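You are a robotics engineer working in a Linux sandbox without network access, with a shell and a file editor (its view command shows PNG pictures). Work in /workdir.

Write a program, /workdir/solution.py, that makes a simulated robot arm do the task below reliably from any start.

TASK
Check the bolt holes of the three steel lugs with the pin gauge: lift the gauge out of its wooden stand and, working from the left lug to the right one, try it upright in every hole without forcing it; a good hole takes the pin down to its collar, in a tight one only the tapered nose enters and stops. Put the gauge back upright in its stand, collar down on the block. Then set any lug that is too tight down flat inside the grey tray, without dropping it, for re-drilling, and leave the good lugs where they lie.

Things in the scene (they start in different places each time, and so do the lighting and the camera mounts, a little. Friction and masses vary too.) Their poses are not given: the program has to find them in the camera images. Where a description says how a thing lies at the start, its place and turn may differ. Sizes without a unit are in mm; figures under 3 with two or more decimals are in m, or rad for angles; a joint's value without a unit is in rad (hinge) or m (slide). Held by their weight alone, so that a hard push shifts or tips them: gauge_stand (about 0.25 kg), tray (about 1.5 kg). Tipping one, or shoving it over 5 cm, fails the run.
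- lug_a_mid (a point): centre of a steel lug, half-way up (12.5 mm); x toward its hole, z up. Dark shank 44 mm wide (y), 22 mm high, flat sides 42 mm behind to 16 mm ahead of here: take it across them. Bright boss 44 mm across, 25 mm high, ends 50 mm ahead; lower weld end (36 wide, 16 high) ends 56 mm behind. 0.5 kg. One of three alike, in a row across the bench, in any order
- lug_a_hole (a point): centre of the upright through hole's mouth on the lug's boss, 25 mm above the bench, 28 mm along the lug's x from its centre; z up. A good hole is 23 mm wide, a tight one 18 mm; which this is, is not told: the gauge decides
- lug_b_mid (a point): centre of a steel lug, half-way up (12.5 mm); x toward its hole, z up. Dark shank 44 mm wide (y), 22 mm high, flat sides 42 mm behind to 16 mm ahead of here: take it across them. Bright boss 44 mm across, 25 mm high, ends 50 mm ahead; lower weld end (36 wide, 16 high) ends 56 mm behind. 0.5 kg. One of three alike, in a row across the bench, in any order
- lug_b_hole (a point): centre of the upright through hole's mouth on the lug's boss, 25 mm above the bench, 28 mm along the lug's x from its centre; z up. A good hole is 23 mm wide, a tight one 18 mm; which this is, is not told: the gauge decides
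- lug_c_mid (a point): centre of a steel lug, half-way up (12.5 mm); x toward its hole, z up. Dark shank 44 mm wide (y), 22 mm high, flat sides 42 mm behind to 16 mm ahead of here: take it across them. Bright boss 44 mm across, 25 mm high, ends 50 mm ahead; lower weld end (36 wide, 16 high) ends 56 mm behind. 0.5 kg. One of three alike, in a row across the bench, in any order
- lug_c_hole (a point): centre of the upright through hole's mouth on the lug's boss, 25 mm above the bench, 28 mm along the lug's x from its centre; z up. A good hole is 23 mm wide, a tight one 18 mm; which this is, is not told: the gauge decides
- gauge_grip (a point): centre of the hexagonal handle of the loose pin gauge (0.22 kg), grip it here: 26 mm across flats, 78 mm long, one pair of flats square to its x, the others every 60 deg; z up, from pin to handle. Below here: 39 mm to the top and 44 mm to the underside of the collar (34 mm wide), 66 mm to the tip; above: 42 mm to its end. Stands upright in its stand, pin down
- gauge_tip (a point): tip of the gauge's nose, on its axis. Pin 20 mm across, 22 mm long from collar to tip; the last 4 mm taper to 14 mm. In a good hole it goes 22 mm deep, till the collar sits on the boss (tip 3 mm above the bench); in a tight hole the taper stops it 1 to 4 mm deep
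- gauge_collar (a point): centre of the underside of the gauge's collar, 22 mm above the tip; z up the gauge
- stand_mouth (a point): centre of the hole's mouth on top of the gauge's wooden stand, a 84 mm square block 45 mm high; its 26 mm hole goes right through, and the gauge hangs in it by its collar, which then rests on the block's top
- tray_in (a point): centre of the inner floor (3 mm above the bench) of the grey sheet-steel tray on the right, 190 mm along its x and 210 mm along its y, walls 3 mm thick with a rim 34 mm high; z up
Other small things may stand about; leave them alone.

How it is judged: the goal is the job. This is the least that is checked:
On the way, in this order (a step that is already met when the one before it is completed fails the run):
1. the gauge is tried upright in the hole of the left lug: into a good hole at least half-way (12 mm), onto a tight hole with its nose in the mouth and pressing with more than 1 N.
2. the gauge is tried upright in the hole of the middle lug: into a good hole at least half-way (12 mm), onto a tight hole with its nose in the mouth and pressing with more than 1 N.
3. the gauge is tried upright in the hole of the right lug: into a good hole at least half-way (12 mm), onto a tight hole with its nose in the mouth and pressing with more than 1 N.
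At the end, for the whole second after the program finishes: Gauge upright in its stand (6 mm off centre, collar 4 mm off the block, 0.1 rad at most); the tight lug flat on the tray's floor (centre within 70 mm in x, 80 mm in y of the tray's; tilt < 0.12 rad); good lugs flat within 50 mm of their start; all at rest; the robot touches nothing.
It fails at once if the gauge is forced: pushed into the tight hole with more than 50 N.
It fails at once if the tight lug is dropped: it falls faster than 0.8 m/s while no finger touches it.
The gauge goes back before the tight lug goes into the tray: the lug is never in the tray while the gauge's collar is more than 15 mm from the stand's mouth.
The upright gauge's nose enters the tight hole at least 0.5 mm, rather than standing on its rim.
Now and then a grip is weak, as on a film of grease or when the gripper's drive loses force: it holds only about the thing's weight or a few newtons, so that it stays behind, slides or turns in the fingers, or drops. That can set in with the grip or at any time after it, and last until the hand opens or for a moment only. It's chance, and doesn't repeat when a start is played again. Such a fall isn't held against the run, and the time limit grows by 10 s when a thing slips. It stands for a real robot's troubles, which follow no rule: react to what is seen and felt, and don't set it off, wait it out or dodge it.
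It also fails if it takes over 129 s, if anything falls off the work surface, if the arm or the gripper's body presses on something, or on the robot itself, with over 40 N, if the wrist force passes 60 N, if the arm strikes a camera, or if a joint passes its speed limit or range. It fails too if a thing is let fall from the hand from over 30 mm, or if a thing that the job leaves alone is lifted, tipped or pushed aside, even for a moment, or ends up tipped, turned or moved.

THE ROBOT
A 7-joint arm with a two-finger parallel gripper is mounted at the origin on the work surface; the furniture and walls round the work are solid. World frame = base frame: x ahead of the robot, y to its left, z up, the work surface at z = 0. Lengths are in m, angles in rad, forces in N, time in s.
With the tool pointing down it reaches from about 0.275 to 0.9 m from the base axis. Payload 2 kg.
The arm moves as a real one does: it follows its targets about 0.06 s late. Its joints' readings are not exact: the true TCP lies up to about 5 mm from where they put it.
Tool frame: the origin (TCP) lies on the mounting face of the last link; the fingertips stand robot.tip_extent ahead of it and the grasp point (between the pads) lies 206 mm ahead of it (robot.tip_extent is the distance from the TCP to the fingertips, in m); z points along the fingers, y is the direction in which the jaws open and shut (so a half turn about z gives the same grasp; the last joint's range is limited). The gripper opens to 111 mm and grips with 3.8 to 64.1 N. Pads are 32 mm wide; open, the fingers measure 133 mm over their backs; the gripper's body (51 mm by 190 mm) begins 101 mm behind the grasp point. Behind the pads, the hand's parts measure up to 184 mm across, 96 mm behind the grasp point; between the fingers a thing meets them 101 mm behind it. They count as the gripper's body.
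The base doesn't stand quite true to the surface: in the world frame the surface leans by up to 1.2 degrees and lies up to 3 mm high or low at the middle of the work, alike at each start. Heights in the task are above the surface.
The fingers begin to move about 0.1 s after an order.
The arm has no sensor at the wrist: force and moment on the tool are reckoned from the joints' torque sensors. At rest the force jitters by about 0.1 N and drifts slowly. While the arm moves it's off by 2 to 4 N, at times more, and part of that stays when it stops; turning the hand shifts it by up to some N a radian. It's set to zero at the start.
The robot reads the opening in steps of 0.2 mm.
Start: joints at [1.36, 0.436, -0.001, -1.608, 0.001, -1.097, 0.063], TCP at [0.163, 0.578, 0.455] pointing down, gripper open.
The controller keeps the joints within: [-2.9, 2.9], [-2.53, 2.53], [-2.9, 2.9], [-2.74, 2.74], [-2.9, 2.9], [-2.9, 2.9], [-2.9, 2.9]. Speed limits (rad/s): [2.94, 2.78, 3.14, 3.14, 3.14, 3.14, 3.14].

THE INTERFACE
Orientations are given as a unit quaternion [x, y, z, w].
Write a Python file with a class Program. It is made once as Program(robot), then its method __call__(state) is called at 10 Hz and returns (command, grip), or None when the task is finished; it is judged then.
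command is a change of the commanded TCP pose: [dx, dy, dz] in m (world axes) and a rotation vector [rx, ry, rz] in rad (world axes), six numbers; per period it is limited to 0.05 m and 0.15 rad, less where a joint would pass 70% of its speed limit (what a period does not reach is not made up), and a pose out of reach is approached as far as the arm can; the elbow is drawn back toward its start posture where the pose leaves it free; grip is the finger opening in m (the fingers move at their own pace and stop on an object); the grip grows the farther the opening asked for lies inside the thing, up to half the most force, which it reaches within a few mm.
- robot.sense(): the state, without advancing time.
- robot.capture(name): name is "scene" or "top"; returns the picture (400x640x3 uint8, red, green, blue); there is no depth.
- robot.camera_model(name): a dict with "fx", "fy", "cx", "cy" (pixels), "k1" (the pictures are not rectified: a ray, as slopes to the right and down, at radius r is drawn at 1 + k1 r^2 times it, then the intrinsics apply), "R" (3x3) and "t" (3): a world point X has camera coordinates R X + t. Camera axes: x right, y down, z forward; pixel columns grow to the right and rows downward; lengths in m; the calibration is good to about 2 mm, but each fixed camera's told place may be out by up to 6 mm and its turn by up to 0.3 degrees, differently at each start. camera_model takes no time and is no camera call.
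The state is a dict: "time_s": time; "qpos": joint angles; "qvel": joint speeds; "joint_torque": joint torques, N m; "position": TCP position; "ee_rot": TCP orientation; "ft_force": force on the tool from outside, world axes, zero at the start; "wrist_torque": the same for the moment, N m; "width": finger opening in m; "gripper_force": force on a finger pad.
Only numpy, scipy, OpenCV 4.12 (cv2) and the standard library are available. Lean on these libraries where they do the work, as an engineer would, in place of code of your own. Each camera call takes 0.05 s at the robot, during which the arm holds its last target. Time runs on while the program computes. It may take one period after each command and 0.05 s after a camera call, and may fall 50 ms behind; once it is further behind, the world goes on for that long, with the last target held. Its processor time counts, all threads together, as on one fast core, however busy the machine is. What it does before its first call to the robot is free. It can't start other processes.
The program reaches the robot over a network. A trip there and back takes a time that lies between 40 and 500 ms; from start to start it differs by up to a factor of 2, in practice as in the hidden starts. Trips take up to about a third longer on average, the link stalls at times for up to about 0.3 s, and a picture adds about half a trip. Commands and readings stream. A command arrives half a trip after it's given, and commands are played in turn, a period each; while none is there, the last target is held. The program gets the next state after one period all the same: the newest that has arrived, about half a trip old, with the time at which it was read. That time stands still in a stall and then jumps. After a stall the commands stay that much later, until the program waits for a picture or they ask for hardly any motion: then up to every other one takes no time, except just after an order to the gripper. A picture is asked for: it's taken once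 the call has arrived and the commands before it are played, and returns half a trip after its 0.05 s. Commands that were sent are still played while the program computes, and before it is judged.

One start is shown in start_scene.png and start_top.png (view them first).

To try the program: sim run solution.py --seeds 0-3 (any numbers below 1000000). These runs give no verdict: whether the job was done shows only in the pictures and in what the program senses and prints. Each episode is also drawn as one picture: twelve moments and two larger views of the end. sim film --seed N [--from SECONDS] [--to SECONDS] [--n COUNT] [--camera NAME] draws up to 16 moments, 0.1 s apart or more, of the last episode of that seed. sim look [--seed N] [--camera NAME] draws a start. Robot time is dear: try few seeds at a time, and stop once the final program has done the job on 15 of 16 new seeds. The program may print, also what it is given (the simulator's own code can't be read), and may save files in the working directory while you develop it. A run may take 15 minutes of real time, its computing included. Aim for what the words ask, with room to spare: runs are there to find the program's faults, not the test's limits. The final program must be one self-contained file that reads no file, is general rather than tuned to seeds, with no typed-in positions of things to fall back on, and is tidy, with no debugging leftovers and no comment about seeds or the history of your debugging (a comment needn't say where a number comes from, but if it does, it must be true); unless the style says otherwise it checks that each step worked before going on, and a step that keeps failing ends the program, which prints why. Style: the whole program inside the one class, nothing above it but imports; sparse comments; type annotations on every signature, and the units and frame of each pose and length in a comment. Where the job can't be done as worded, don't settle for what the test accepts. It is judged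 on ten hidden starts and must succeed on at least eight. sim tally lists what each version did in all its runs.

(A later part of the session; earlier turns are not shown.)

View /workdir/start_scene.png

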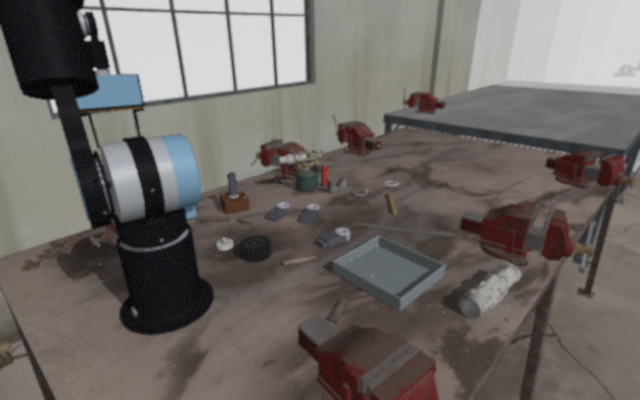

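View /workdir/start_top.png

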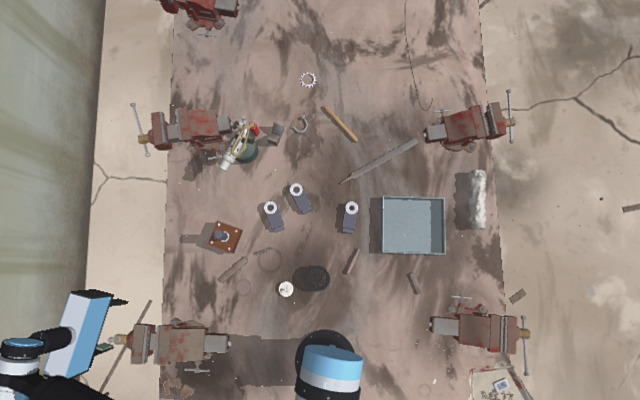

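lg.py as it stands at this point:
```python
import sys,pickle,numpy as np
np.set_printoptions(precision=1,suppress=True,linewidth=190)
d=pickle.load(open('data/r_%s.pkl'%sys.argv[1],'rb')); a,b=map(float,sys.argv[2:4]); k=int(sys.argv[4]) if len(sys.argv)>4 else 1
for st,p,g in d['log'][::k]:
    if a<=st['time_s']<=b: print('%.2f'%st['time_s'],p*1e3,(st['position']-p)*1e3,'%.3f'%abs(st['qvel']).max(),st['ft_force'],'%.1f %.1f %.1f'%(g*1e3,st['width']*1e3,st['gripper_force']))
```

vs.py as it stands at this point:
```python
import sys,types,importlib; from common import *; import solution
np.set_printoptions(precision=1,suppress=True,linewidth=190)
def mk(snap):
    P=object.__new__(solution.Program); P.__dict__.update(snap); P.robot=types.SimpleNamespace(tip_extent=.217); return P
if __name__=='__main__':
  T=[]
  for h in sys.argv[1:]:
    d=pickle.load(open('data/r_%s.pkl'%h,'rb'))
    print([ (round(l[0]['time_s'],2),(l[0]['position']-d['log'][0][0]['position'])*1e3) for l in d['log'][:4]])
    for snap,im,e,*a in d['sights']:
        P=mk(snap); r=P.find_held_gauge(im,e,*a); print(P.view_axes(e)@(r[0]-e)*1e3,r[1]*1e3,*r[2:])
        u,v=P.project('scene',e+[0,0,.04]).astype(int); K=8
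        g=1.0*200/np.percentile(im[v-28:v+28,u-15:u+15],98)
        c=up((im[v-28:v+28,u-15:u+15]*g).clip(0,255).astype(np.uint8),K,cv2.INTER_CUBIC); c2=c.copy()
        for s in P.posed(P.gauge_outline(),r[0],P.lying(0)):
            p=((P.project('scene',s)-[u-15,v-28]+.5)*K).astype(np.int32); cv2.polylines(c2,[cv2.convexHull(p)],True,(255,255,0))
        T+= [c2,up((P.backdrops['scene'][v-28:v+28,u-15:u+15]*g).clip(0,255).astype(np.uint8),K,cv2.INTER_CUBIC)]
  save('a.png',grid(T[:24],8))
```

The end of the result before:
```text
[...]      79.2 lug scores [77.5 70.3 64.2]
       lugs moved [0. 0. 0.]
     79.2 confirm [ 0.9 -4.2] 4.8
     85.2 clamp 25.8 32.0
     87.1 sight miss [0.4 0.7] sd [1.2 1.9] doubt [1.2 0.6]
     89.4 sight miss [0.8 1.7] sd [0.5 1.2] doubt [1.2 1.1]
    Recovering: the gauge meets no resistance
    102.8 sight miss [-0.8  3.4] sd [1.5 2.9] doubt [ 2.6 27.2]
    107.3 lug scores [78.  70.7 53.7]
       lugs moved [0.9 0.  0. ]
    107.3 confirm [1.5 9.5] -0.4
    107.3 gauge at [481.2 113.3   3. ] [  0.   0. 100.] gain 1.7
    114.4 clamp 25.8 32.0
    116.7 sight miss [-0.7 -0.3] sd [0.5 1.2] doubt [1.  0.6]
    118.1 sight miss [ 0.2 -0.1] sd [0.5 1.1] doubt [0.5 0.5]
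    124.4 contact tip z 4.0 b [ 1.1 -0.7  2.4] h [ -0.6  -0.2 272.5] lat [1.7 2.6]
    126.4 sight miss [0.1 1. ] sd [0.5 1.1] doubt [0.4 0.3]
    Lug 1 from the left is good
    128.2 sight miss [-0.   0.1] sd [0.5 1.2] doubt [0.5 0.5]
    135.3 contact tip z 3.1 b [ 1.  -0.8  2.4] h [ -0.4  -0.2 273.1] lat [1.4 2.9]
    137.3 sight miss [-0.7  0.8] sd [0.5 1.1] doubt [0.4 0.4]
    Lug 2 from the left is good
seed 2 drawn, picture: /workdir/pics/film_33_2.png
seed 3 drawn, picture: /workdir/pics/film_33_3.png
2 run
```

```bash
cd /workdir; python3 lg.py fd4846 15 86 9; python3 lg.py fd4846 82 86 2;  python3 lg.py fd4846 90 104 4; echo; python3 lg.py 49ca51 89 104 4; python3 vs.py fd4846 49ca51 >/dev/null
```

View /workdir/pics/film_33_2.png

View /workdir/a.png

```text
17.88 [168.9 565.7 453. ] [-5.8 11.6  2.7] 0.001 [-0.4 -1.2  0.4] 42.0 100.0 0.0
18.78 [307.1 296.8 405.8] [-103.1  198.7   35.5] 0.546 [ 0.3 -0.   2.1] 42.0 42.0 0.0
19.68 [412.4  91.9 369.9] [-51.7  97.7  19.6] 0.767 [-0.5 -4.  -0.2] 42.0 42.0 0.0
20.57 [412.4  91.9 246.1] [ -0.3   1.7 101. ] 0.409 [-2.6 -1.6 -0.3] 42.0 42.0 0.0
21.49 [412.4  91.9 242.2] [0.1 0.2 1.7] 0.030 [-1.3 -2.6  0.2] 42.0 42.0 0.0
22.32 [412.4  91.9 240.6] [ 0.1 -0.2  1.9] 0.019 [-0.9 -2.1  0.3] 42.0 42.0 0.0
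23.18 [412.4  91.9 238.7] [ 0.1 -0.1  1.9] 0.014 [-1.7 -2.2  1. ] 42.0 42.0 0.0
24.15 [412.4  91.9 236.3] [-0.  -0.1  1.9] 0.011 [-1.  -1.6  1.5] 42.0 42.0 0.0
25.06 [412.4  91.9 234.5] [ 0.  -0.1  1.9] 0.010 [-1.1 -3.1  1.1] 42.0 42.0 0.0
25.98 [412.4  91.9 232.6] [ 0.1 -0.1  1.9] 0.019 [-1.3 -2.6  1.2] 42.0 42.0 0.0
26.85 [412.4  91.9 230. ] [ 0.  -0.1  1.8] 0.009 [-2.2 -4.   1.9] 42.0 42.0 0.0
27.75 [412.4  91.9 228.3] [ 0.  -0.1  1.9] 0.006 [-1.5 -2.9  1. ] 42.0 42.0 0.0
28.60 [412.4  91.9 226.4] [ 0.1 -0.1  1.9] 0.021 [-0.6 -2.   0.4] 42.0 42.0 0.0
29.58 [412.4  91.9 223.3] [-0.  -0.2  2. ] 0.005 [-2.  -2.1  1. ] 42.0 42.0 0.0
30.38 [412.4  91.9 217. ] [-0.1 -0.2  0.3] 0.030 [-1.3 -1.8 -0.1] 42.0 42.0 0.0
31.36 [412.4  91.9 217. ] [-0.  -0.1  0.4] 0.005 [-1.  -2.8 -0.5] 13.0 29.2 31.3
32.28 [412.4  91.9 217. ] [-0.  -0.1  0.4] 0.003 [-0.7 -1.7 -0.9] 13.0 41.8 0.0
33.17 [412.4  91.9 226.4] [ 0.  -0.1 -9. ] 0.003 [-2.1 -2.3 -0.9] 13.0 29.0 32.0
34.03 [430.7 119.1 291.1] [-18.2 -27.1 -32.6] 0.251 [-0.3 -0.5 -3.5] 13.0 29.0 32.0
34.98 [497.1 217.9 378.6] [-33.9 -51.3 -45.1] 0.723 [-1.  -1.5 -1.8] 13.0 29.0 32.0
35.83 [478.  311.9 321.1] [ 17.8 -88.5  54. ] 0.324 [ 0.6  0.  -3. ] 13.0 29.0 32.0
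36.77 [446.1 468.8 225. ] [  20.4 -104.2   64.6] 0.570 [ 0.8 -0.4 -1.9] 13.0 29.0 32.0
37.59 [437.5 501.8 175.5] [  3.2 -12.8  36.3] 0.231 [ 0.7 -0.6 -2.6] 13.0 29.0 32.0
39.28 [439.6 501.9 160.1] [-1.9 -0.4 16.3] 0.066 [-1.4  1.2 -4.1] 13.0 29.0 32.0
40.22 [439.6 501.9 158.9] [-0.  0.  2.] 0.037 [-0.2 -0.  -2.7] 13.0 29.0 32.0
41.02 [439.6 501.9 157.1] [ 0.  -0.1  2.2] 0.029 [-0.4  2.9 -3.6] 13.0 29.0 32.0
42.00 [439.6 501.9 155.3] [ 0.  -0.1  2. ] 0.017 [-1.9  1.8 -2.7] 13.0 28.8 32.0
42.92 [439.6 501.9 151.9] [-0.  -0.1  1.9] 0.015 [-2.2  0.5 -2.3] 13.0 29.0 32.0
43.80 [439.6 501.9 150. ] [ 0.  -0.1  2.3] 0.010 [-0.   2.1 -1.1] 13.0 29.0 32.0
44.68 [439.6 501.9 148.3] [ 0.  -0.1  2.2] 0.009 [-0.7  1.6 -2.4] 13.0 29.0 32.0
45.62 [439.6 501.9 145.1] [ 0.  -0.1  1.9] 0.011 [-0.1  1.2 -1.9] 13.0 29.0 32.0
46.52 [439.6 501.9 137.3] [-0.2 -0.   0.9] 0.016 [ 0.5  2.3 -4.2] 13.0 29.0 32.0
47.42 [439.6 501.9 134.8] [0.  0.1 1.8] 0.010 [-0.2  0.7 -0.8] 13.0 29.0 32.0
48.32 [439.6 501.9 134.3] [ 0.4 -0.3  1.5] 0.002 [0.4 1.7 4.2] 13.0 29.0 32.1
49.22 [439.6 501.9 134.2] [ 0.3 -0.3  1.4] 0.002 [0.7 1.9 5.4] 13.0 29.0 32.1
50.06 [439.6 501.9 134.1] [ 0.3 -0.3  1.4] 0.001 [0.5 2.1 5.1] 13.0 29.0 32.1
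51.02 [439.6 501.9 134.1] [ 0.3 -0.3  1.4] 0.001 [0.4 2.2 5.5] 13.0 29.0 32.1
51.92 [439.6 501.9 134.1] [ 0.3 -0.3  1.4] 0.001 [0.5 2.6 5.4] 13.0 29.0 32.1
52.76 [439.6 501.9 134.1] [ 0.3 -0.3  1.4] 0.001 [1.  2.3 5.4] 13.0 29.0 32.1
53.73 [439.6 501.9 134.1] [ 0.3 -0.3  1.4] 0.001 [0.7 2.5 5.3] 13.0 29.0 32.1
54.62 [439.6 501.9 134.1] [ 0.3 -0.3  1.4] 0.001 [0.7 2.3 5.5] 13.0 29.0 32.1
55.49 [439.6 501.9 134.1] [ 0.3 -0.3  1.4] 0.001 [0.2 2.3 5.5] 13.0 29.0 32.1
56.39 [439.6 501.9 134.1] [ 0.3 -0.3  1.4] 0.000 [0.5 2.3 5.8] 13.0 29.0 32.1
57.28 [439.6 501.9 134.1] [ 0.3 -0.3  1.5] 0.001 [0.  2.4 5.8] 13.0 29.0 32.1
58.19 [439.6 501.9 134.1] [ 0.3 -0.3  1.4] 0.001 [-0.3  2.8  5.7] 13.0 29.0 32.1
59.10 [439.6 501.9 134.1] [ 0.4 -0.3  1.5] 0.001 [-0.2  2.6  5.8] 13.0 29.0 32.1
60.00 [439.6 501.9 134.1] [ 0.3 -0.3  1.4] 0.001 [-0.   2.8  5.7] 13.0 29.0 32.1
60.93 [439.6 501.9 134.1] [ 0.3 -0.3  1.4] 0.001 [-0.3  2.5  5.9] 13.0 29.0 32.1
61.77 [439.6 501.9 134.1] [ 0.3 -0.3  1.5] 0.001 [-0.5  2.   6.1] 13.0 29.0 32.1
62.73 [439.6 501.9 134.1] [ 0.3 -0.3  1.5] 0.002 [-0.3  2.1  6. ] 13.0 29.0 32.1
63.62 [439.6 501.9 134.1] [ 0.4 -0.3  1.5] 0.001 [-0.1  2.   6.5] 13.0 29.0 32.1
64.53 [439.6 501.9 134.1] [ 0.4 -0.3  1.5] 0.001 [-0.2  1.9  6.3] 13.0 29.0 32.1
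65.40 [439.6 501.9 134.1] [ 0.4 -0.3  1.5] 0.000 [-0.2  2.3  6.7] 13.0 29.0 32.1
66.30 [439.6 501.9 134.1] [ 0.4 -0.3  1.5] 0.001 [-0.   2.2  6.3] 13.0 29.0 32.1
67.15 [439.6 501.9 134.1] [ 0.4 -0.3  1.5] 0.001 [-0.1  2.3  6.1] 13.0 29.0 32.1
68.13 [439.6 501.9 134.1] [ 0.4 -0.3  1.5] 0.001 [-0.2  2.   6. ] 13.0 29.0 32.1
68.97 [439.6 501.9 134.1] [ 0.4 -0.3  1.4] 0.001 [-0.   2.2  6.3] 13.0 29.0 32.1
69.90 [439.6 501.9 134.1] [ 0.3 -0.3  1.5] 0.001 [-0.3  2.   6.3] 13.0 29.0 32.1
70.81 [439.6 501.9 134.1] [ 0.3 -0.3  1.5] 0.001 [-0.5  1.7  6.4] 13.0 29.0 32.1
71.65 [439.6 501.9 134.1] [ 0.3 -0.3  1.5] 0.001 [-0.3  1.9  6.6] 13.0 29.0 32.1
72.63 [439.6 501.9 135.1] [ 0.3 -0.3  0.5] 0.001 [-0.   2.3  6.8] 60.0 29.0 32.1
73.49 [439.6 501.9 177.6] [  0.2  -0.1 -42.8] 0.003 [-0.7  2.1  0.2] 60.0 60.0 0.0
74.33 [456.1 473.9 252.9] [-16.5  28.7 -35.5] 0.180 [-0.2  3.5  2.4] 60.0 60.0 0.0
75.33 [515.7 372.8 371.2] [-41.9  71.  -82.3] 0.469 [-0.1  1.8 -0.3] 60.0 60.0 0.0
76.22 [543.9 325.  427.1] [-12.2  18.2 -21.8] 0.470 [ 1.  -0.6 -1.2] 60.0 60.0 0.0
77.07 [448.6 388.2 434.1] [ 94.9 -62.3  -6.9] 0.041 [-0.1  0.1 -0.6] 60.0 60.0 0.0
78.02 [166.9 574.9 454.7] [ 173.7 -115.7  -11.1] 0.901 [-0.2 -1.3 -0.3] 60.0 60.0 0.0
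80.93 [337.3 464.  421. ] [-164.5  107.2   31.3] 0.152 [-1.8  0.6  0.1] 65.0 64.8 0.0
81.82 [547.3 327.3 380.1] [-114.5   72.    24. ] 0.618 [-1.8 -1.4  0. ] 65.0 65.0 0.0
82.71 [547.3 327.3 300.1] [-1.   1.5 66.5] 0.217 [-1.6 -0.9 -0.4] 65.0 65.0 0.0
83.53 [547.3 327.3 300.1] [ 0.1 -0.   0. ] 0.035 [-1.7 -0.2 -1.9] 13.0 65.0 0.0
84.47 [547.3 327.3 300.1] [ 0.  -0.1  0.4] 0.024 [-2.6 -0.6 -1.3] 65.0 26.0 6.4
85.42 [547.3 327.3 300.1] [ 0.  -0.1  0.4] 0.017 [-1.9 -0.5 -1.8] 13.0 64.8 0.0
82.01 [547.3 327.3 370.8] [-57.8  34.6  21.8] 0.497 [-0.4 -1.4  0.1] 65.0 65.0 0.0
82.17 [547.3 327.3 347.1] [-21.4  10.3  38.2] 0.334 [-1.8 -2.8 -1.1] 65.0 65.0 0.0
82.42 [547.3 327.3 320.1] [ 0.8 -2.7 60.1] 0.074 [-1.4 -3.   0.1] 65.0 65.0 0.0
82.62 [547.3 327.3 302.6] [-0.7  1.4 72.3] 0.162 [ 0.  -2.4  1.3] 65.0 65.0 0.0
82.83 [547.3 327.3 300.1] [-0.6  0.7 50.3] 0.263 [-0.7 -0.5 -0.2] 65.0 65.0 0.0
83.03 [547.3 327.3 300.1] [-0.2 -0.1 20.4] 0.234 [-1.7 -1.8  0.1] 65.0 65.0 0.0
83.16 [547.3 327.3 300.1] [-0.1 -0.2  7.3] 0.151 [-0.8  0.4 -0.3] 65.0 65.0 0.0
83.43 [547.3 327.3 300.1] [ 0.1 -0.1 -0.4] 0.035 [-1.1 -0.7 -1.6] 13.0 65.0 0.0
83.53 [547.3 327.3 300.1] [ 0.1 -0.   0. ] 0.035 [-1.7 -0.2 -1.9] 13.0 65.0 0.0
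83.79 [547.3 327.3 300.1] [ 0.1 -0.1  0.5] 0.031 [-2.9  0.2 -1.7] 13.0 65.0 0.0
84.00 [547.3 327.3 300.1] [ 0.  -0.1  0.4] 0.029 [-2.3 -0.3 -1.3] 13.0 64.6 0.0
84.17 [547.3 327.3 300.1] [ 0.  -0.1  0.4] 0.027 [-2.4 -0.6 -0.7] 13.0 26.2 32.3
84.38 [547.3 327.3 300.1] [ 0.  -0.1  0.4] 0.024 [-2.1 -0.7 -1.2] 13.0 26.0 13.5
84.59 [547.3 327.3 300.1] [ 0.  -0.1  0.4] 0.023 [-2.3 -0.6 -1.2] 65.0 26.0 6.3
84.78 [547.3 327.3 300.1] [ 0.  -0.1  0.4] 0.022 [-2.1 -0.6 -1.5] 65.0 26.0 6.3
85.01 [547.3 327.3 300.1] [ 0.  -0.1  0.4] 0.020 [-2.4 -0.7 -1.7] 65.0 26.0 6.3
85.20 [547.3 327.3 300.1] [ 0.  -0.1  0.4] 0.019 [-1.9 -0.6 -2. ] 65.0 46.0 0.0
85.42 [547.3 327.3 300.1] [ 0.  -0.1  0.4] 0.017 [-1.9 -0.5 -1.8] 13.0 64.8 0.0
85.63 [547.3 327.3 300.1] [ 0.  -0.1  0.4] 0.016 [-2.2 -0.5 -1.7] 13.0 65.0 0.0
85.79 [547.3 327.3 300.1] [ 0.  -0.1  0.5] 0.015 [-2.  -0.2 -1.9] 13.0 65.0 0.0
85.99 [547.3 327.3 300.1] [ 0.  -0.1  0.4] 0.014 [-2.2 -0.5 -1.8] 13.0 47.0 0.0
90.62 [490.  170.9 330. ] [-0.2  0.4  9.8] 0.001 [-0.1  0.  -2.4] 13.0 25.8 32.0
90.95 [490.4 170.4 301.8] [-0.6  0.7 38.1] 0.004 [-0.4  0.1 -1.8] 13.0 25.8 32.0
91.41 [490.4 170.4 301.8] [-0.2 -0.4  8.5] 0.094 [-0.4 -1.4 -4.2] 13.0 25.8 32.0
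91.83 [490.4 170.4 300.2] [-0.1 -0.2  1.4] 0.002 [ 0.1 -2.2 -2.5] 13.0 25.8 32.0
92.26 [490.4 170.4 299.5] [-0.  -0.1  2.3] 0.020 [ 0.5 -2.5 -3. ] 13.0 25.8 32.0
92.65 [490.4 170.4 298.3] [0.3 0.  2. ] 0.003 [ 0.1 -1.1 -1.8] 13.0 25.8 32.1
93.03 [490.4 170.4 297.9] [ 0.  -0.1  2. ] 0.013 [ 0.5 -0.3 -2.1] 13.0 25.8 32.0
93.36 [490.4 170.4 296.4] [-0.  -0.1  2. ] 0.002 [-0.  -1.4 -2.2] 13.0 25.8 32.0
93.85 [490.4 170.4 294.8] [-0.  -0.1  2. ] 0.007 [-1.  -1.8 -2.1] 13.0 25.8 32.0
94.22 [490.4 170.4 294.7] [-0.  -0.1  2. ] 0.012 [-1.  -2.  -2.3] 13.0 25.8 32.0
94.53 [490.4 170.4 293.2] [-0.  -0.1  1.8] 0.002 [-0.9 -0.8 -0.1] 13.0 25.8 32.1
95.05 [490.4 170.4 293.1] [ 0.  -0.1  1.8] 0.012 [-0.8 -0.5  0.2] 13.0 25.8 32.1
95.46 [490.4 170.4 283.1] [ 0.  -0.1 10.3] 0.003 [-1.3  0.3 -2. ] 13.0 25.8 32.1
95.85 [490.4 170.4 279.8] [ 0.1 -0.2 10.8] 0.070 [-1.7 -0.4 -1.6] 13.0 25.8 32.0
96.24 [490.4 170.4 278.2] [-0.  -0.1  1.6] 0.007 [ 0.9 -1.7 -2.3] 13.0 25.8 32.0
96.63 [490.4 170.4 277.7] [ 0.  -0.2  2. ] 0.002 [ 0.6 -2.2 -2.5] 13.0 25.8 32.0
97.05 [490.4 170.4 276.4] [ 0.  -0.2  2. ] 0.005 [-1.5 -1.6 -3. ] 13.0 25.8 32.0
97.44 [490.4 170.4 275.9] [ 0.1 -0.2  2. ] 0.008 [-2.4 -2.1 -2.4] 13.0 25.8 32.0
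97.84 [490.4 170.4 275.4] [ 0.2 -0.1  1.6] 0.005 [-3.2 -2.2  3.3] 13.0 25.8 32.0
98.22 [490.4 170.4 274.2] [ 0.2 -0.1  1.5] 0.002 [-2.4 -2.   4. ] 13.0 25.8 32.1
98.61 [490.4 170.4 274. ] [0.1 0.  1.6] 0.008 [-1.4 -2.5  3.9] 13.0 25.8 32.1
99.05 [490.4 170.4 273.1] [ 0.1 -0.1  1.5] 0.001 [-1.2 -2.5  4.5] 13.0 25.8 32.1
99.42 [490.4 170.4 272.3] [-0.  -0.1  1.5] 0.008 [-1.8 -2.4  4.8] 13.0 25.8 32.1
99.84 [490.4 170.4 271.9] [ 0.  -0.1  1.5] 0.002 [-1.5 -3.1  4.7] 13.0 25.8 32.0
100.26 [490.4 170.4 270.6] [ 0.  -0.2  1.6] 0.001 [-1.9 -2.7  3.9] 13.0 25.8 32.0
100.62 [490.4 170.4 270.4] [ 0.  -0.1  1.6] 0.009 [-1.8 -2.8  3. ] 13.0 25.8 32.1
101.69 [490.4 170.4 270.4] [-0.  -0.1  0.4] 0.001 [-0.6 -2.3  3. ] 13.0 25.8 32.1

89.58 [477.6 109.7 320.9] [ 0.2  0.3 19.4] 0.001 [ 0.7 -2.4 -4.1] 13.0 25.8 32.1
89.98 [477.3 109.8 301.8] [ 1.3  0.3 32.4] 0.158 [ 1.  -1.8 -4.2] 13.0 25.8 32.0
90.34 [477.3 109.8 301.8] [-0.2 -0.2  1.4] 0.102 [-0.8 -2.8 -3.3] 13.0 25.8 32.0
90.79 [477.3 109.8 300.2] [-0.1 -0.2  1.9] 0.003 [ 1.1 -2.8 -3. ] 13.0 25.8 32.1
91.20 [477.3 109.8 300.2] [-0.  -0.1  2.2] 0.014 [ 0.4 -2.6 -4. ] 13.0 25.8 32.1
91.47 [477.3 109.8 298.9] [ 0.3 -0.   2.1] 0.004 [ 0.3 -3.1 -4.5] 13.0 25.8 32.0
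91.97 [477.3 109.8 298.2] [ 0.1 -0.1  2.1] 0.021 [ 0.3 -2.6 -4.3] 13.0 25.8 32.0
92.39 [477.3 109.8 297. ] [ 0.  -0.1  2.1] 0.004 [ 0.7 -1.8 -3.5] 13.0 25.8 32.1
92.73 [477.3 109.8 295.4] [-0.  -0.1  2.1] 0.007 [ 0.5 -2.3 -4.4] 13.0 25.8 32.1
93.16 [477.3 109.8 295.2] [-0.  -0.1  2.1] 0.000 [-0.1 -2.6 -4.1] 13.0 25.8 32.0
93.58 [477.3 109.8 293.5] [ 0.  -0.1  2.1] 0.003 [-1.  -2.  -4.8] 13.0 25.8 32.0
93.87 [477.3 109.8 293.5] [ 0.  -0.1  2.1] 0.004 [-0.  -2.7 -4.2] 13.0 25.8 32.0
94.38 [477.3 109.8 283.3] [ 0.  -0.1 10.5] 0.001 [-0.5 -2.3 -2.7] 13.0 25.8 32.0
94.80 [477.3 109.8 279.8] [ 0.1 -0.2 10.2] 0.077 [ 0.  -2.5 -2.5] 13.0 25.8 32.1
95.20 [477.3 109.8 278.6] [ 0.1 -0.1  1.3] 0.004 [ 2.3 -0.5 -3.2] 13.0 25.8 32.1
95.58 [477.3 109.8 277.9] [ 0.  -0.1  1.9] 0.002 [ 2.5 -0.9 -2.7] 13.0 25.8 32.0
95.98 [477.3 109.8 276.7] [-0.1 -0.1  1.9] 0.006 [ 2.1 -2.3 -2.7] 13.0 25.8 32.0
96.38 [477.3 109.8 276.2] [-0.  -0.   1.9] 0.005 [ 2.5 -3.1 -2.4] 13.0 25.8 32.0
96.74 [477.3 109.8 275.1] [0.2 0.  1.8] 0.001 [ 0.6 -3.1 -0.2] 13.0 25.8 32.0
97.19 [477.3 109.8 275. ] [ 0.2 -0.1  1.4] 0.012 [-1.1 -2.   4.9] 13.0 25.8 32.1
97.59 [477.3 109.8 274.3] [ 0.3 -0.1  1.4] 0.001 [-1.5 -1.3  4.8] 13.0 25.8 32.0
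97.97 [477.3 109.8 273.7] [ 0.3 -0.1  1.4] 0.003 [-0.2 -0.8  5.2] 13.0 25.8 32.1
98.35 [477.3 109.8 273.6] [ 0.3 -0.1  1.4] 0.003 [-0.1 -1.   4.7] 13.0 25.8 32.1
98.73 [477.3 109.8 273. ] [ 0.3 -0.1  1.5] 0.002 [-0.1 -1.1  4.2] 13.0 25.8 32.1
99.17 [477.3 109.8 272.6] [ 0.3 -0.1  1.5] 0.012 [-0.4 -0.9  3.9] 13.0 25.8 32.0
99.58 [477.3 109.8 272.3] [ 0.3 -0.1  1.4] 0.001 [-0.6 -0.5  5.2] 13.0 25.8 32.1
99.98 [477.3 109.8 271.7] [ 0.3 -0.1  1.3] 0.001 [-0.4 -1.3  5.8] 13.0 25.8 32.1
100.38 [477.3 109.8 271.6] [ 0.3 -0.1  1.3] 0.007 [-0.9 -0.4  5.8] 13.0 25.8 32.0
100.78 [477.3 109.8 271.1] [ 0.3 -0.1  1.4] 0.001 [-1.5 -0.   5. ] 13.0 25.8 32.0
101.12 [477.3 109.8 270.6] [ 0.3 -0.1  1.4] 0.004 [-1.2  0.7  4.6] 13.0 25.8 32.1
101.55 [477.3 109.8 270.5] [ 0.3 -0.1  1.4] 0.001 [-0.7  0.6  4.9] 13.0 25.8 32.0
101.95 [477.3 109.8 270.2] [ 0.3 -0.1  1.1] 0.001 [ 0.5 -0.2  4.7] 13.0 25.8 32.1
102.97 [477.3 109.8 269. ] [ 0.3 -0.1  2. ] 0.000 [0.4 0.3 5.4] 13.0 25.8 32.1
103.38 [477.3 109.8 268.8] [ 0.3 -0.1  2. ] 0.014 [-0.5  0.5  5. ] 13.0 25.8 32.0
103.83 [477.3 109.8 269.8] [ 0.3 -0.1 -0.1] 0.001 [ 0.  -0.2  6. ] 13.0 25.8 32.0
```

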